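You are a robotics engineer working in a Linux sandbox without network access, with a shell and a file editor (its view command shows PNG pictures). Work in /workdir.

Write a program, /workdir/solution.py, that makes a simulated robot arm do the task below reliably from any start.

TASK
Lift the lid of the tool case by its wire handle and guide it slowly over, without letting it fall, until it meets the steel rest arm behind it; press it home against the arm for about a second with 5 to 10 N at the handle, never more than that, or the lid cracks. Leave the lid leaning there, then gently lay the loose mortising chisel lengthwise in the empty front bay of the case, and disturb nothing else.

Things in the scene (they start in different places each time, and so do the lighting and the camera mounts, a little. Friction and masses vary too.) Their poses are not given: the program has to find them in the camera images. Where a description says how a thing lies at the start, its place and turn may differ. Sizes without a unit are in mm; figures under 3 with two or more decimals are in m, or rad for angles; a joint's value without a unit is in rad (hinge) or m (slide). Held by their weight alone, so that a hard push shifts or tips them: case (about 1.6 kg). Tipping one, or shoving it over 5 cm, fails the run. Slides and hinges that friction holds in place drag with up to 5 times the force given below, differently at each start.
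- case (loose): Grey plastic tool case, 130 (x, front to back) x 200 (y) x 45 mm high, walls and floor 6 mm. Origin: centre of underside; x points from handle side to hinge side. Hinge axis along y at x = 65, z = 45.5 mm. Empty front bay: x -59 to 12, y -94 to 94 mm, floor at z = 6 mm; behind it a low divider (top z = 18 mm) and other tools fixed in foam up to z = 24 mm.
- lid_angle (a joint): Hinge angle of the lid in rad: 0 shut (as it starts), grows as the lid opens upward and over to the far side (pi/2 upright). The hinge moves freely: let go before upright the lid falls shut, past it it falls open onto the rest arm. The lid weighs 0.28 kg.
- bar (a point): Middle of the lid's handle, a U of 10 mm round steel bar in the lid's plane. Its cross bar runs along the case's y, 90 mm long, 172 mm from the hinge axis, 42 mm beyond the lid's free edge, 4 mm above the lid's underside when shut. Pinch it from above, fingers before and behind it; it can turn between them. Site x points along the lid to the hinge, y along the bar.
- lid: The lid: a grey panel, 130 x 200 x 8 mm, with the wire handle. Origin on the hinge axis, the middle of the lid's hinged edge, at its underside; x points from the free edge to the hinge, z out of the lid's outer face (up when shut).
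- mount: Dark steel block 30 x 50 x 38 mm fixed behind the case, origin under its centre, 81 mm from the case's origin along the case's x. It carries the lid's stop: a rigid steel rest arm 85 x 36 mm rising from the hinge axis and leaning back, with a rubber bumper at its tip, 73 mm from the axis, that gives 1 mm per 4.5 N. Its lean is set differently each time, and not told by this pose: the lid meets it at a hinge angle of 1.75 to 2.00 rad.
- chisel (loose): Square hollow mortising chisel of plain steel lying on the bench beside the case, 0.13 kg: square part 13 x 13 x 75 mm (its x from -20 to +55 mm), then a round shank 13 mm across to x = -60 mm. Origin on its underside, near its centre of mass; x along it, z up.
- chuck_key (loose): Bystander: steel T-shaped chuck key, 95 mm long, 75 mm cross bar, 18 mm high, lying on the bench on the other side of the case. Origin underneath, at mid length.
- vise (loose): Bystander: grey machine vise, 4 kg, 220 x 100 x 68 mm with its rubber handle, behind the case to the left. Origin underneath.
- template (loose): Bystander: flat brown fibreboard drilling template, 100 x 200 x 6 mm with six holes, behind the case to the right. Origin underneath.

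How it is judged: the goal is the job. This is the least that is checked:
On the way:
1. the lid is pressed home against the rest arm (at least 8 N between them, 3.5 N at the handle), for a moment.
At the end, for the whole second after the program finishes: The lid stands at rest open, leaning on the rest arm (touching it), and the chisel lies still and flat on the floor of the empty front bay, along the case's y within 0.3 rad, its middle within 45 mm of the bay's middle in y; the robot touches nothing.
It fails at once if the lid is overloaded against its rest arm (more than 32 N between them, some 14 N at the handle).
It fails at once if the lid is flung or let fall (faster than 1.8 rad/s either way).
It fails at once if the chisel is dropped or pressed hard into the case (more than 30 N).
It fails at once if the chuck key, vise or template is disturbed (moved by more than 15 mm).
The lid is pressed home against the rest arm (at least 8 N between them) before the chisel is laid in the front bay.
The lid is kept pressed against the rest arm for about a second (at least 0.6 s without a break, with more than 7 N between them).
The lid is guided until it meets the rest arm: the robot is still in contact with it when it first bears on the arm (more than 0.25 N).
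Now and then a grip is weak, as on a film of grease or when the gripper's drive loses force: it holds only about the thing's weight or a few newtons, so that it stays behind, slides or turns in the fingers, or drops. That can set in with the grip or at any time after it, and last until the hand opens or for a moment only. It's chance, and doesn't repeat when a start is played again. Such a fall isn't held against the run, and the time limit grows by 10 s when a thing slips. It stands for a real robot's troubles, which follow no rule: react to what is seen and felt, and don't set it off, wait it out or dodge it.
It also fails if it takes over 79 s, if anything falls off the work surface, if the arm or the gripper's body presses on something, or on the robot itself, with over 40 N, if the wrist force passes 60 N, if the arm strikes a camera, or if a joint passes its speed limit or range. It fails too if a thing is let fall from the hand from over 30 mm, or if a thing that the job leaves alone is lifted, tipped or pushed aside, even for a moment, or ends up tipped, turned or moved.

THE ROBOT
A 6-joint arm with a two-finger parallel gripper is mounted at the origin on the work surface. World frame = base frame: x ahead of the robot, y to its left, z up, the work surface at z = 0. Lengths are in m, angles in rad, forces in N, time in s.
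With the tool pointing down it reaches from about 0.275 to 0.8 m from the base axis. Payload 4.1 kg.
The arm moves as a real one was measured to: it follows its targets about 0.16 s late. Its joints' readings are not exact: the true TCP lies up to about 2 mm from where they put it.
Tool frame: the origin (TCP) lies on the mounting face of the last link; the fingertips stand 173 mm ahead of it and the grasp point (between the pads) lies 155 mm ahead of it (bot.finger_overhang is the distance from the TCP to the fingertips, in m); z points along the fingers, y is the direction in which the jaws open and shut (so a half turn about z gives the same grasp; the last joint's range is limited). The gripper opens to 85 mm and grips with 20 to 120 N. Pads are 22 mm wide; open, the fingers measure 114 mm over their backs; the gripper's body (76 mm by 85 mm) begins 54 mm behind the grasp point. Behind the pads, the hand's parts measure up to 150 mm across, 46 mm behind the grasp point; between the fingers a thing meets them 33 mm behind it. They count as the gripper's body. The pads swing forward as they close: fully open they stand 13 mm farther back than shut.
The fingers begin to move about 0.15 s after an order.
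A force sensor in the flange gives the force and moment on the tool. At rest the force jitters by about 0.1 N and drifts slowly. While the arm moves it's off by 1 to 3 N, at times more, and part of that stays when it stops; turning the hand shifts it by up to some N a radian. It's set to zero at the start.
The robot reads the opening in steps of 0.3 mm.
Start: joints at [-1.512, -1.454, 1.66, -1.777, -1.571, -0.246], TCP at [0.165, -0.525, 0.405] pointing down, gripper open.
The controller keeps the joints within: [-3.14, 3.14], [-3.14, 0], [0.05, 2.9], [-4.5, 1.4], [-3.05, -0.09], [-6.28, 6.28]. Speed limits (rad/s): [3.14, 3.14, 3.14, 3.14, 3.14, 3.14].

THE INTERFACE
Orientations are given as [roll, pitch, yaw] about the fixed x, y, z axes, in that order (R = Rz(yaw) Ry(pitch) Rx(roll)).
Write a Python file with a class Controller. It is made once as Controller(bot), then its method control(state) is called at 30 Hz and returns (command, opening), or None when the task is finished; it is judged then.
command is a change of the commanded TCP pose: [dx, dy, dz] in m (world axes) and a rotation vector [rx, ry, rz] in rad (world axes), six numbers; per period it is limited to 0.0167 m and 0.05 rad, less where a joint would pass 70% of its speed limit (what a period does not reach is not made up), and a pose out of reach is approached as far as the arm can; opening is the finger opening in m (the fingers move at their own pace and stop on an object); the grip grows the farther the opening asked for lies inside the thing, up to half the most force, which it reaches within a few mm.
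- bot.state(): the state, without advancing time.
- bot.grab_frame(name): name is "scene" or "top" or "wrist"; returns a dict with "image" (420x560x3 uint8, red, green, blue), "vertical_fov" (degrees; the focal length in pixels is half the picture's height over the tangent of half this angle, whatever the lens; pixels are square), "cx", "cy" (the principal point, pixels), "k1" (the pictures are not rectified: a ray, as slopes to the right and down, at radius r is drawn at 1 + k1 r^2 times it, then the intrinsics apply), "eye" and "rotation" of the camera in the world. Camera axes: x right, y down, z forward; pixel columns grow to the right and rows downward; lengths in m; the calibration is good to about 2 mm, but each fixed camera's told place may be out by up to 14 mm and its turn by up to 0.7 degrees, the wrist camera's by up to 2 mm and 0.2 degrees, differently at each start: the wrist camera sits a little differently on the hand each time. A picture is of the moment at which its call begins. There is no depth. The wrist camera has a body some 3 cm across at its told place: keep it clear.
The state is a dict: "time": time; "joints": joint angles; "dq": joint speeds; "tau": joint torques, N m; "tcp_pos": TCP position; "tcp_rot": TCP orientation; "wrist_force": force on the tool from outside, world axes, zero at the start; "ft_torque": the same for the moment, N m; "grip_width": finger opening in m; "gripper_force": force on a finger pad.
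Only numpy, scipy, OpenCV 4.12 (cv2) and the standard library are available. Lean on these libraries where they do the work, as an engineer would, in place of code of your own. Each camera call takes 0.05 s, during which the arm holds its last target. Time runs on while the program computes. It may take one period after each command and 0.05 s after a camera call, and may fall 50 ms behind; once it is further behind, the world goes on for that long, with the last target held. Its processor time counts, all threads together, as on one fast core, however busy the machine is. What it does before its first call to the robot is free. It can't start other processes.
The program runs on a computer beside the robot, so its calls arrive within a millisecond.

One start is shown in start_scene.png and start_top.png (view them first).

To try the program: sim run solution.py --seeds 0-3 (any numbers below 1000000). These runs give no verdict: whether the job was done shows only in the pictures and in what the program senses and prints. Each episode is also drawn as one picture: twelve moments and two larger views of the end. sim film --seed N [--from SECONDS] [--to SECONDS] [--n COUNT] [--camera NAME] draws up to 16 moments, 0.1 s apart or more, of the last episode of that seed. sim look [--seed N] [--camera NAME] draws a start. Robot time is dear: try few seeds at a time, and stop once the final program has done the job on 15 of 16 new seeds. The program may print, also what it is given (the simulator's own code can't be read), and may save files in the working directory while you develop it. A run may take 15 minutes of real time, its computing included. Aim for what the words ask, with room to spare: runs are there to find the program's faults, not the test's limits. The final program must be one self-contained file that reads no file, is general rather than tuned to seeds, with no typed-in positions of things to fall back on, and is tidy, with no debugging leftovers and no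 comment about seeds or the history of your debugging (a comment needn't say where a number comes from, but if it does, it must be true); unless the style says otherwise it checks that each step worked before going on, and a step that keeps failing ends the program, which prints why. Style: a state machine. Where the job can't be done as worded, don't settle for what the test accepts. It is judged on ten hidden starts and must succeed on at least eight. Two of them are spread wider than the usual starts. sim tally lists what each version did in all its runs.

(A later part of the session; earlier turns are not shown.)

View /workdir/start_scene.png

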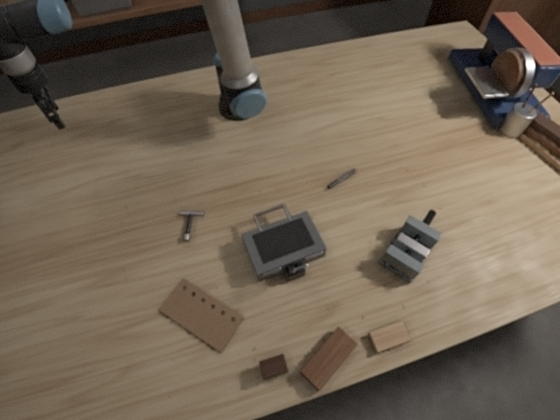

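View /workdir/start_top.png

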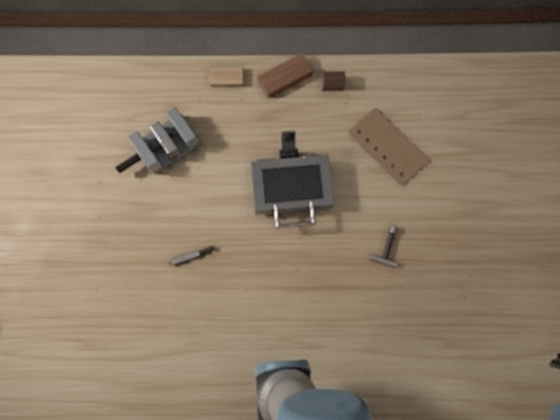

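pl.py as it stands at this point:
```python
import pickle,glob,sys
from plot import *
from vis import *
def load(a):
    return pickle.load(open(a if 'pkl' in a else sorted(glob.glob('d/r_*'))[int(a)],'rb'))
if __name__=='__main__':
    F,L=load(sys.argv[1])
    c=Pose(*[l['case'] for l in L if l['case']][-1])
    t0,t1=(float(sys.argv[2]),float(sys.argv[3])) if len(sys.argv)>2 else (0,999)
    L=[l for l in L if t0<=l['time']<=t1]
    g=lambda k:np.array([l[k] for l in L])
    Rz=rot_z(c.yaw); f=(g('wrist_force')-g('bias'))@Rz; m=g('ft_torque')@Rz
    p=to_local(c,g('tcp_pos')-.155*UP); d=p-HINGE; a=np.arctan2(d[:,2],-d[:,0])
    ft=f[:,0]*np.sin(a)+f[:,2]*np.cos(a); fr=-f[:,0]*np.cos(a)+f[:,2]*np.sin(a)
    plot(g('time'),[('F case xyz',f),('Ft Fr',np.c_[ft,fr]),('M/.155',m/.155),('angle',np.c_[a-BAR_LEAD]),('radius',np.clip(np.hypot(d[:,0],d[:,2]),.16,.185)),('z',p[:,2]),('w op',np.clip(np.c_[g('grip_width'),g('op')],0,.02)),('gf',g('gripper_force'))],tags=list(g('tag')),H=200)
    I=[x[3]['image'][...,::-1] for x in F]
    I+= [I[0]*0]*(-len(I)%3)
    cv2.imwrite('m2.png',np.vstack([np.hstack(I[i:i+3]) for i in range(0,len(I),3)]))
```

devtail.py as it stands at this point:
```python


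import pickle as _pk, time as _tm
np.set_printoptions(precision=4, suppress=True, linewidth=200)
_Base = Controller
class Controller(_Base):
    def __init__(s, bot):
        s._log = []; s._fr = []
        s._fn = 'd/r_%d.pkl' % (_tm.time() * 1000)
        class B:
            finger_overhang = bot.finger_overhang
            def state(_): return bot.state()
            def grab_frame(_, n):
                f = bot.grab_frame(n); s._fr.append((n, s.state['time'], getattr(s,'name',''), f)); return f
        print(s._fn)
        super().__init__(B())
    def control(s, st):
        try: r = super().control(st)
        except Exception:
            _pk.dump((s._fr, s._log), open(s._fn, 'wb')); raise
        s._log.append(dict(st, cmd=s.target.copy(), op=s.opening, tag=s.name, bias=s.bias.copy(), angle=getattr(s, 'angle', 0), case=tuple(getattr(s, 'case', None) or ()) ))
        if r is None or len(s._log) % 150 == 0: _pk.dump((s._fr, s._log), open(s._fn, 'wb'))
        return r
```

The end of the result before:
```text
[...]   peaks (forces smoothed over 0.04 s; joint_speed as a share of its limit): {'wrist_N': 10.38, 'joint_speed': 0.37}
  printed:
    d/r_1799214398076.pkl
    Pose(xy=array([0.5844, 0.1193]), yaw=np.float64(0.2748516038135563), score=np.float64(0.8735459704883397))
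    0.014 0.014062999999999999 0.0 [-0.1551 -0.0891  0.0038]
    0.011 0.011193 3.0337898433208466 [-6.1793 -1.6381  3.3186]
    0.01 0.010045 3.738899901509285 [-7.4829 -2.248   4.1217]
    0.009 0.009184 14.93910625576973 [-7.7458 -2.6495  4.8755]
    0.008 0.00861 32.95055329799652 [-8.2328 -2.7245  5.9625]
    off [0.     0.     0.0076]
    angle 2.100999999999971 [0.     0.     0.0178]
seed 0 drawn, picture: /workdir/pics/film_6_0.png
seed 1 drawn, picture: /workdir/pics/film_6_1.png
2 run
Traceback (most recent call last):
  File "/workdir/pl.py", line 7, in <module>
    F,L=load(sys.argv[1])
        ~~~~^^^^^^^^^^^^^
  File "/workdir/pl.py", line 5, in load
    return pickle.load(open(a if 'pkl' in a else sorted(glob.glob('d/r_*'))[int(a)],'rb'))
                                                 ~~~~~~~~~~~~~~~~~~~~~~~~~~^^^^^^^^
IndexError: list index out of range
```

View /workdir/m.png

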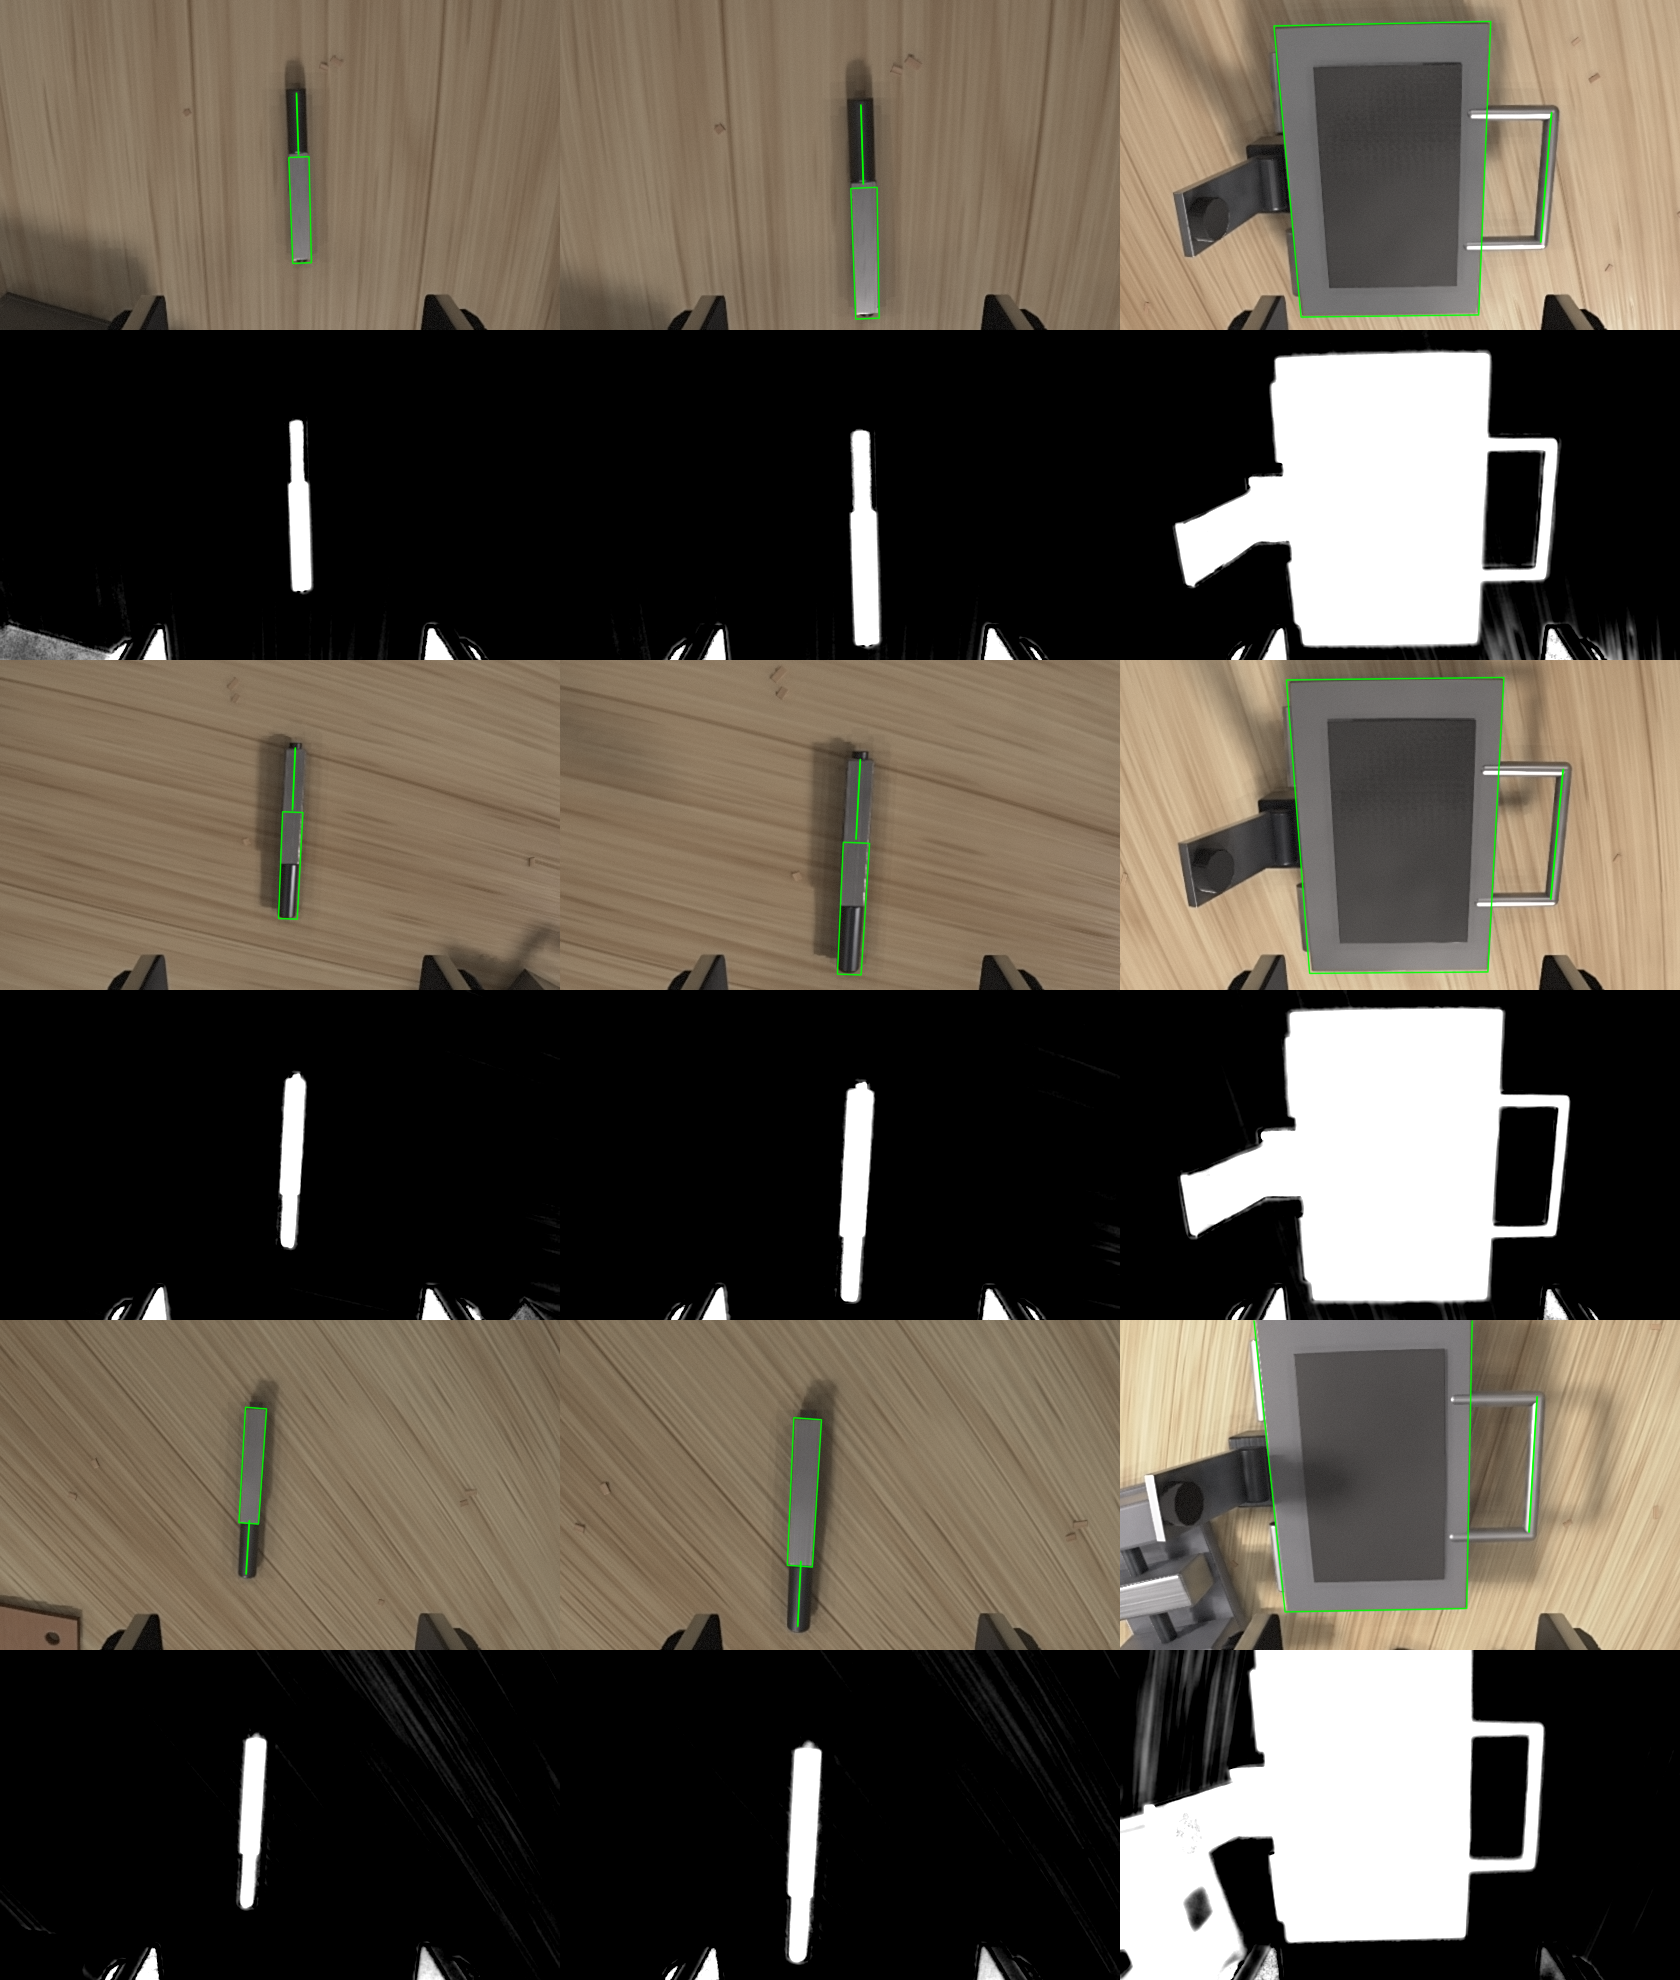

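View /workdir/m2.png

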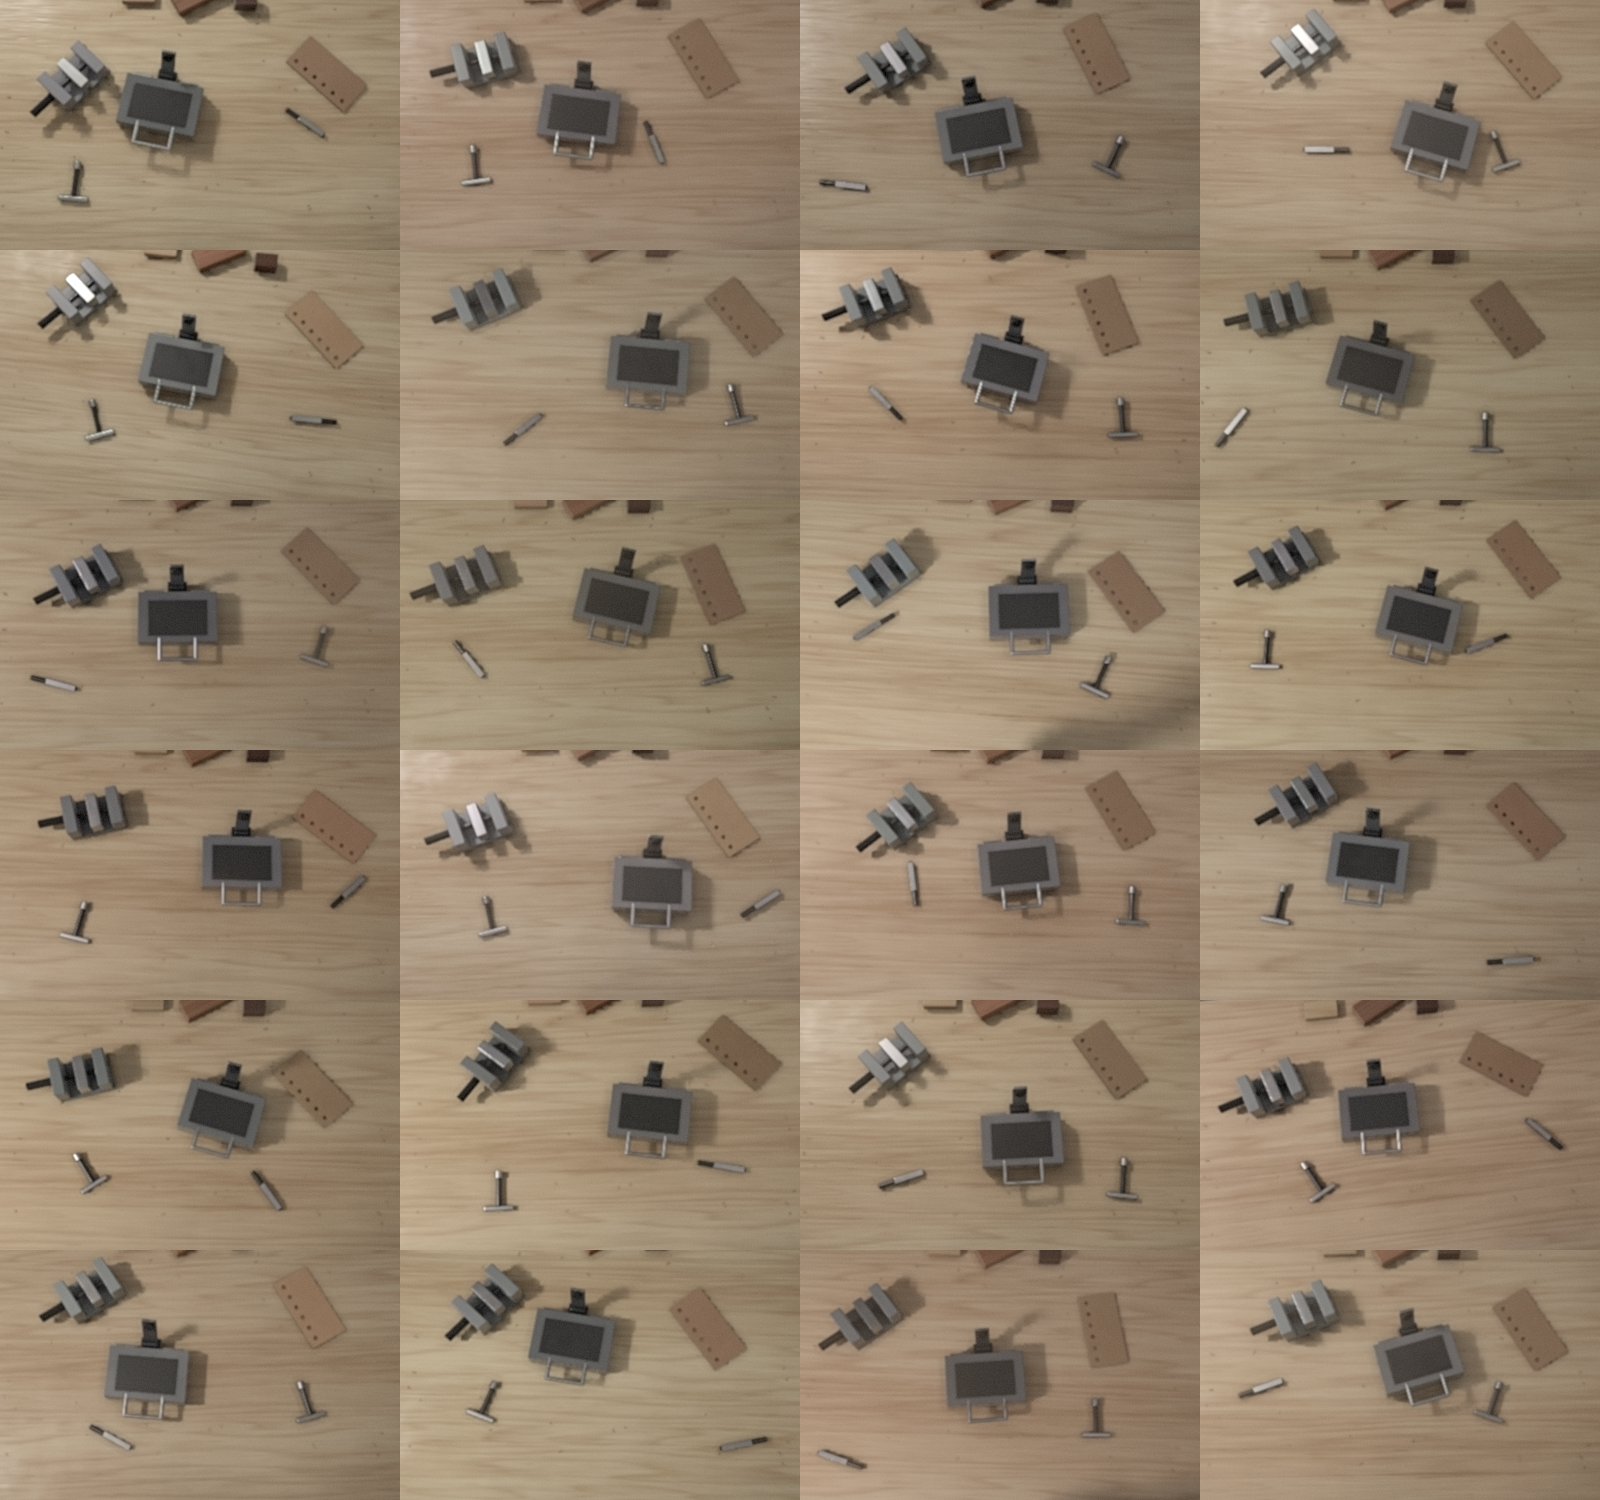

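```bash
cd /workdir; sed -i "s|s._fn = 'd/r_%d.pkl' % (_tm.time() \* 1000)|import os; s._fn = 'd/r_%d_%s.pkl' % (_tm.time(), os.urandom(2).hex())|" devtail.py; python3 pl.py -1 3 99
```

View /workdir/m.png

View /workdir/m2.png

View /workdir/pics/film_6_0.png

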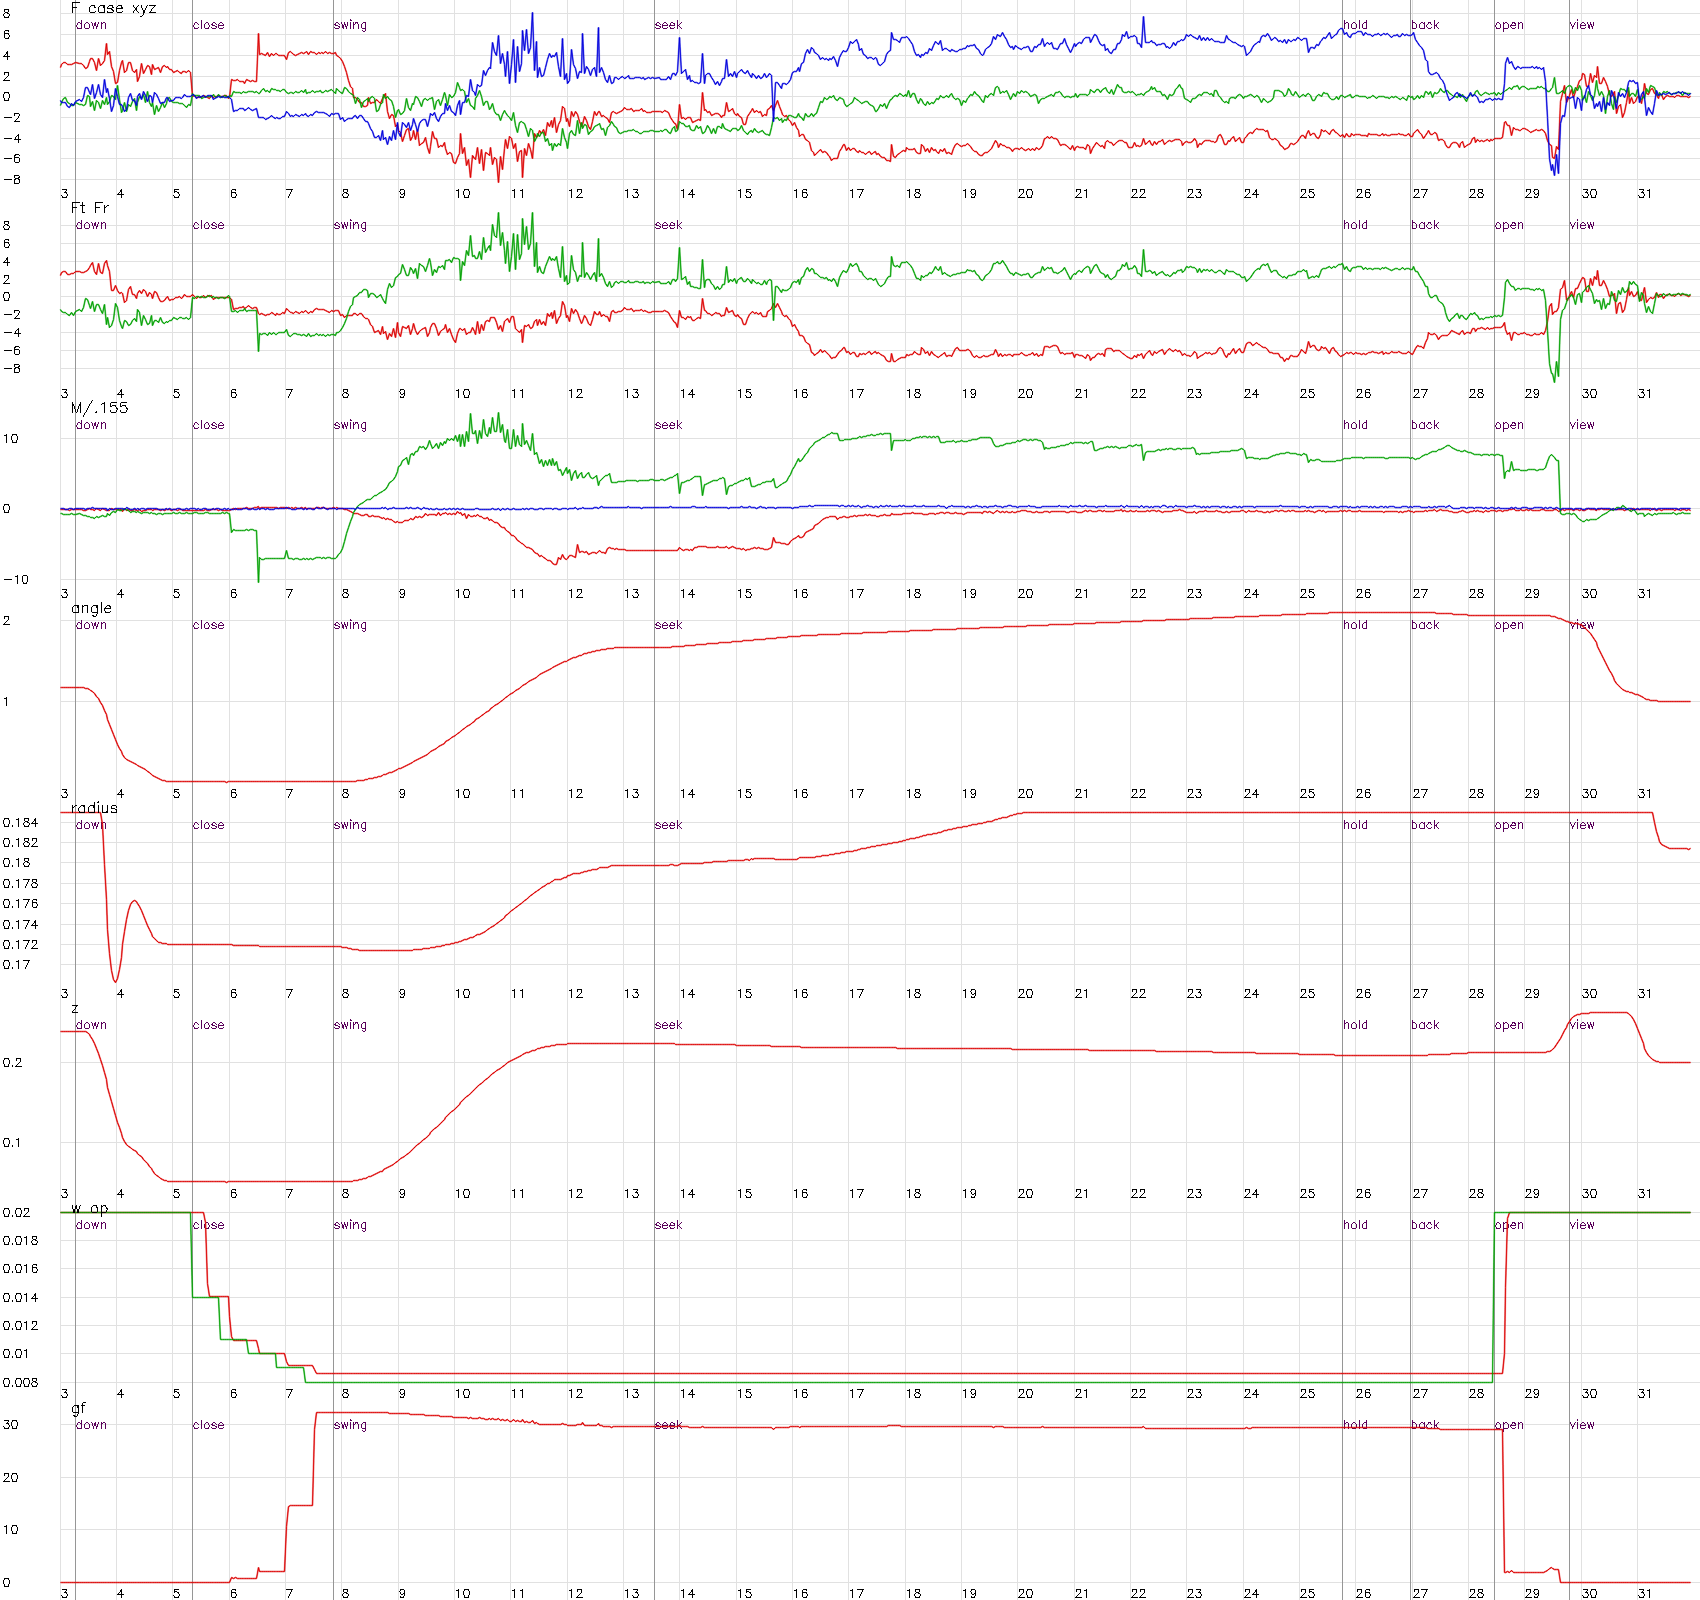

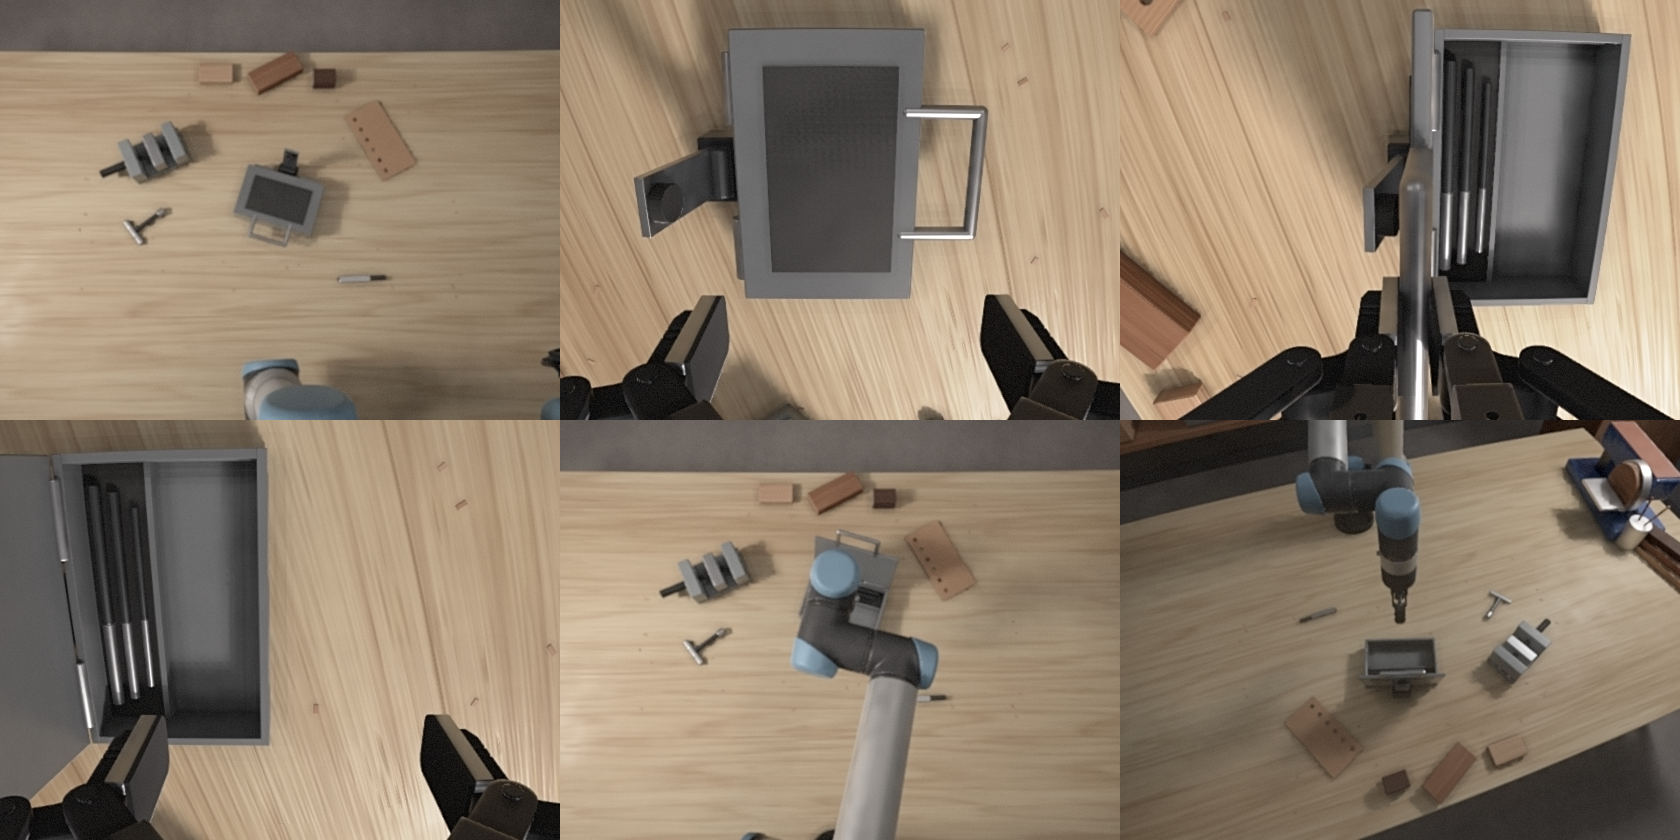

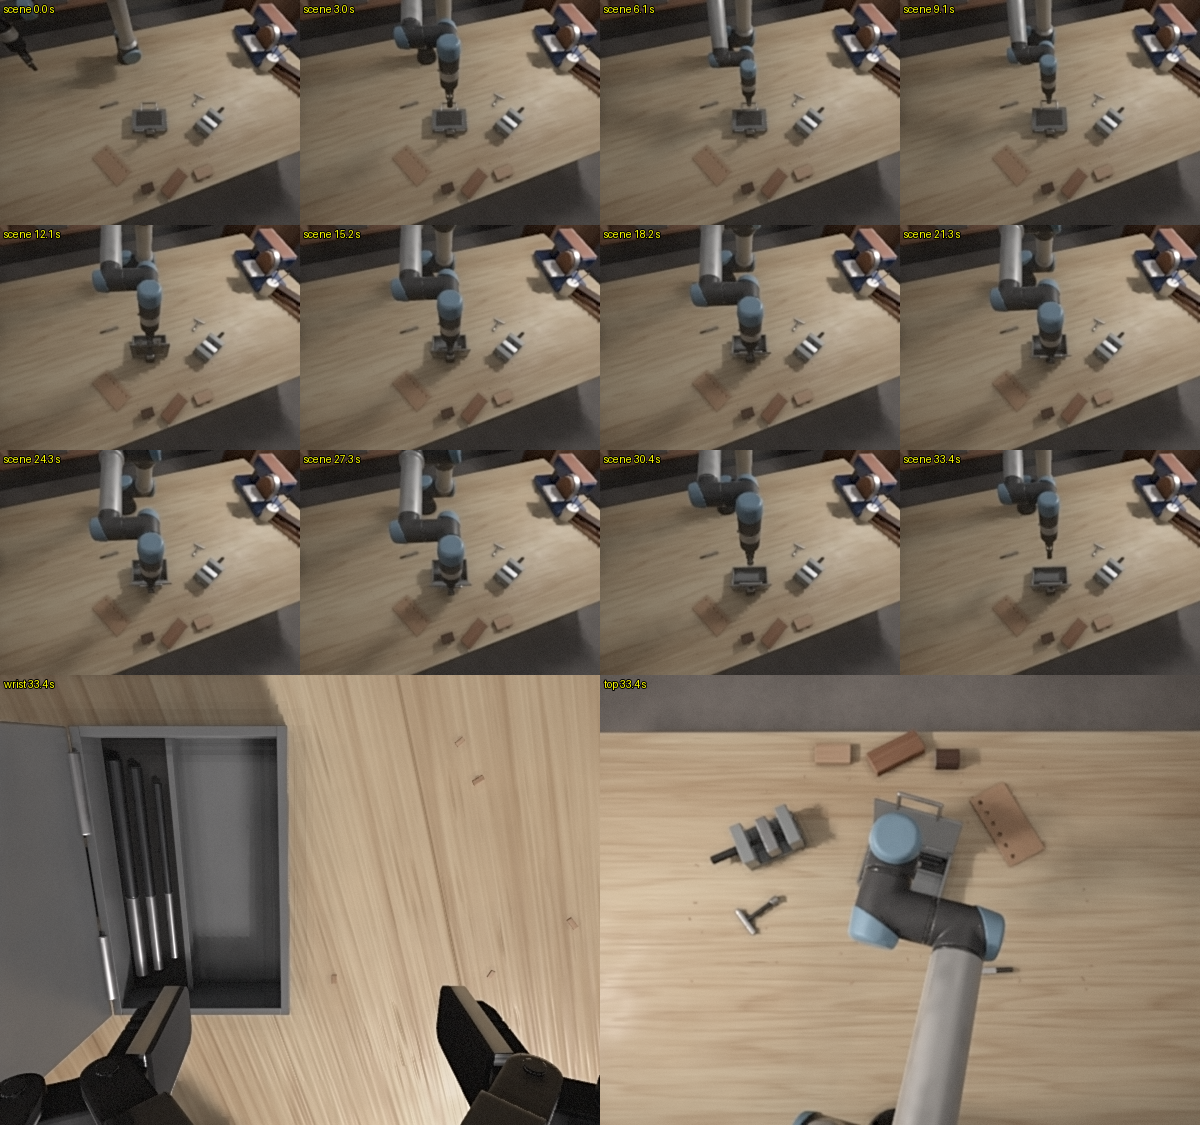

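```bash
cd /workdir; sim film --seed 0 --from 15 --to 31 --n 9 --camera wrist; sim film --seed 0 --from 15 --to 31 --n 9 --camera scene; python3 - <<'E'
from pl import *
np.set_printoptions(precision=3,suppress=True,linewidth=200)
F,L=load('-1'); c=Pose(*L[-1]['case']); Rz=rot_z(c.yaw)
g=lambda k:np.array([l[k] for l in L]); t=g('time')
f=(g('wrist_force')-g('bias'))@Rz; m=g('ft_torque')@Rz; p=to_local(c,g('tcp_pos')-.155*UP)
for a in [5.3,6.2,7.2,13,14.5,15.2,16,16.5,17,18,19,20,22,24,26.3,28,29,31.5]:
    k=(t>a)&(t<a+.4); print(a,p[k].mean(0)*1000,f[k].mean(0),m[k].mean(0),g('gripper_force')[k].mean())
E
```

```text
picture: /workdir/pics/part_0_0.png
picture: /workdir/pics/part_1_0.png
5.3 [-106.947   -0.001   49.512] [ 0.2   -0.012  0.045] [-0.03  -0.096 -0.004] 0.0
6.2 [-106.866   -0.014   49.565] [ 2.32   0.439 -1.411] [ 0.019 -0.667 -0.002] 1.1227661650627851
7.2 [-106.755   -0.034   49.675] [ 4.237  0.462 -1.725] [ 0.016 -1.101  0.003] 18.729612044990063
13 [ 85.105  -0.281 224.147] [-1.267 -3.349  1.814] [-0.911  0.621  0.029] 29.63797129690647
14.5 [ 95.298  -0.265 223.061] [-1.592 -3.106  1.801] [-0.849  0.596  0.033] 29.540305787866767
15.2 [102.774  -0.283 221.899] [-1.505 -3.42   1.984] [-0.879  0.558  0.031] 29.465575299479745
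16 [111.006  -0.163 220.016] [-3.927 -1.89   3.541] [-0.557  1.172  0.052] 29.68341277404265
16.5 [114.181   0.021 219.529] [-5.637 -0.18   3.651] [-0.188  1.615  0.07 ] 29.718211103569377
17 [116.901   0.041 219.249] [-5.29  -0.464  4.636] [-0.145  1.58   0.058] 29.731892238963734
18 [122.435   0.055 218.718] [-5.122 -0.163  4.588] [-0.103  1.562  0.056] 29.663061878897928
19 [128.024   0.058 218.081] [-5.075 -0.058  4.669] [-0.085  1.527  0.051] 29.61253296245228
20 [133.669   0.061 217.33 ] [-5.06  0.22  4.72] [-0.057  1.514  0.055] 29.503257897767153
22 [144.943   0.059 215.353] [-4.578  0.395  5.591] [-0.053  1.325  0.049] 29.411479207602415
24 [156.253   0.05  212.582] [-3.4   -0.026  4.969] [-0.061  1.132  0.047] 29.409650591286745
26.3 [165.852   0.051 209.478] [-3.688 -0.04   5.998] [-0.06   1.131  0.047] 29.521896161816336
28 [158.579   0.069 213.08 ] [-4.218  0.291 -0.143] [-0.051  1.201  0.023] 29.066998389634218
29 [158.42    0.047 213.656] [-3.29   0.824  2.68 ] [-0.027  0.866  0.023] 1.763464015993205
31.5 [-30.01   -0.001 200.034] [0.042 0.326 0.355] [-0.017 -0.1    0.007] 0.0
```

View /workdir/pics/part_0_0.png

View /workdir/pics/part_1_0.png

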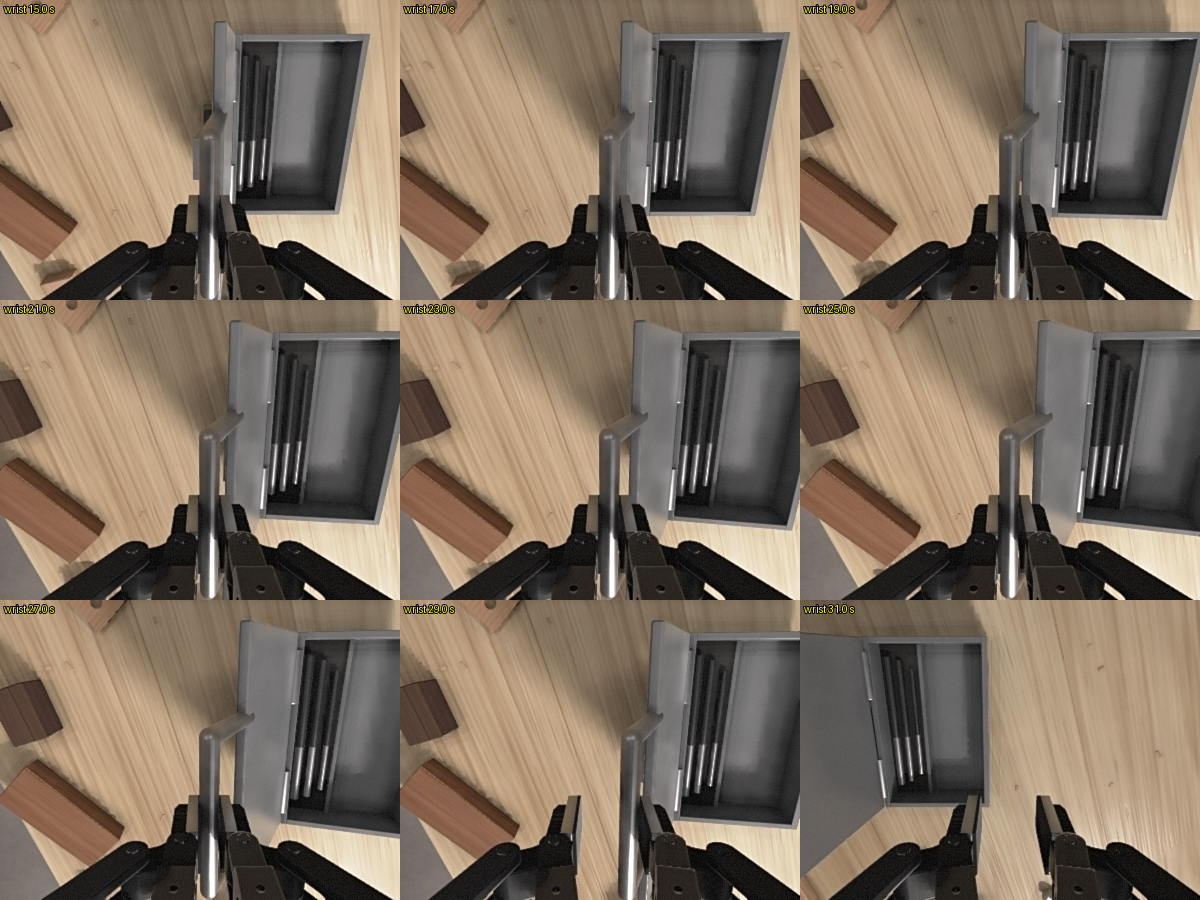

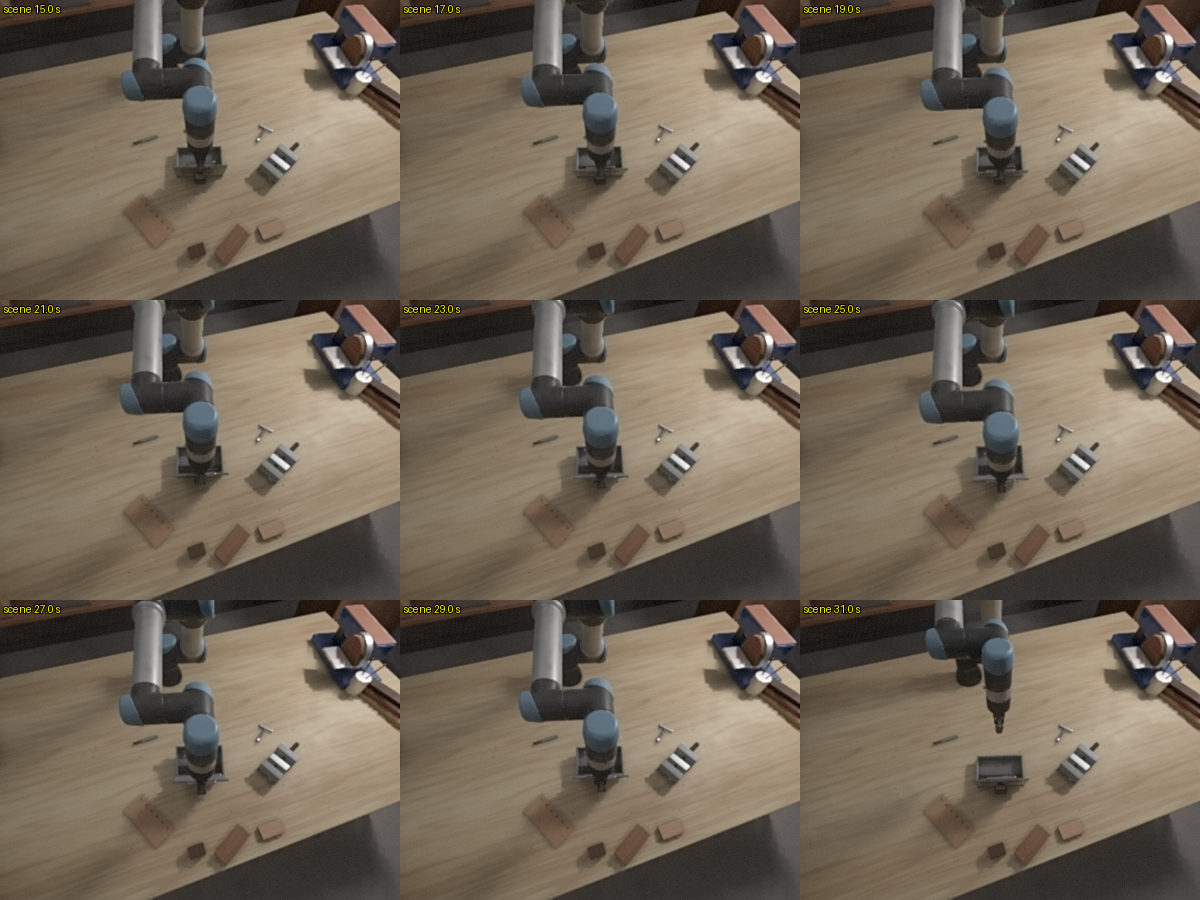

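```bash
cd /workdir; python3 - <<'E'
from pl import *
F,L=load('-1'); c=Pose(*L[-1]['case'])
o=[]
for n,t,tag,f in F:
    v=View(f); im=f['image'][...,::-1].copy()
    im=cv2.resize(im,None,fx=3,fy=3,interpolation=cv2.INTER_CUBIC)
    for P in [[[-.065,-.1,.045],[.065,-.1,.045],[.065,.1,.045],[-.065,.1,.045]],[[.066,-.025,0],[.096,-.025,0],[.096,.025,0],[.066,.025,0]]]:
        cv2.polylines(im,[((v.project(to_world(c,P))*3+1)*16).astype(int)],True,(0,255,0),1,cv2.LINE_AA,4)
    if n=='wrist': im=cv2.resize(im,(640,480),interpolation=cv2.INTER_AREA)
    else:
        u=(v.project(to_world(c,[0.03,0,.03]))*3).astype(int); im=im[u[1]-240:u[1]+240,u[0]-320:u[0]+320]
    o.append(im); print(n,t,f['eye'])
cv2.imwrite('m.png',np.vstack([np.hstack(o[:3]),np.hstack(o[3:])]))
E
sim look --seed 0 --camera scene
```

View /workdir/m.png

```text
top 0.0 [ 0.32458906 -0.00420464  1.18323142]
wrist 3.2667 [ 0.54162644 -0.08459835  0.36285431]
wrist 13.55 [ 0.6355052  -0.11346605  0.34705188]
wrist 31.9333 [ 0.52510846 -0.08085882  0.32284542]
top 31.9333 [ 0.32458906 -0.00420464  1.18323142]
scene 31.9333 [ 0.95651934 -0.14498804  0.87242492]
picture: /workdir/pics/look_38.png
```

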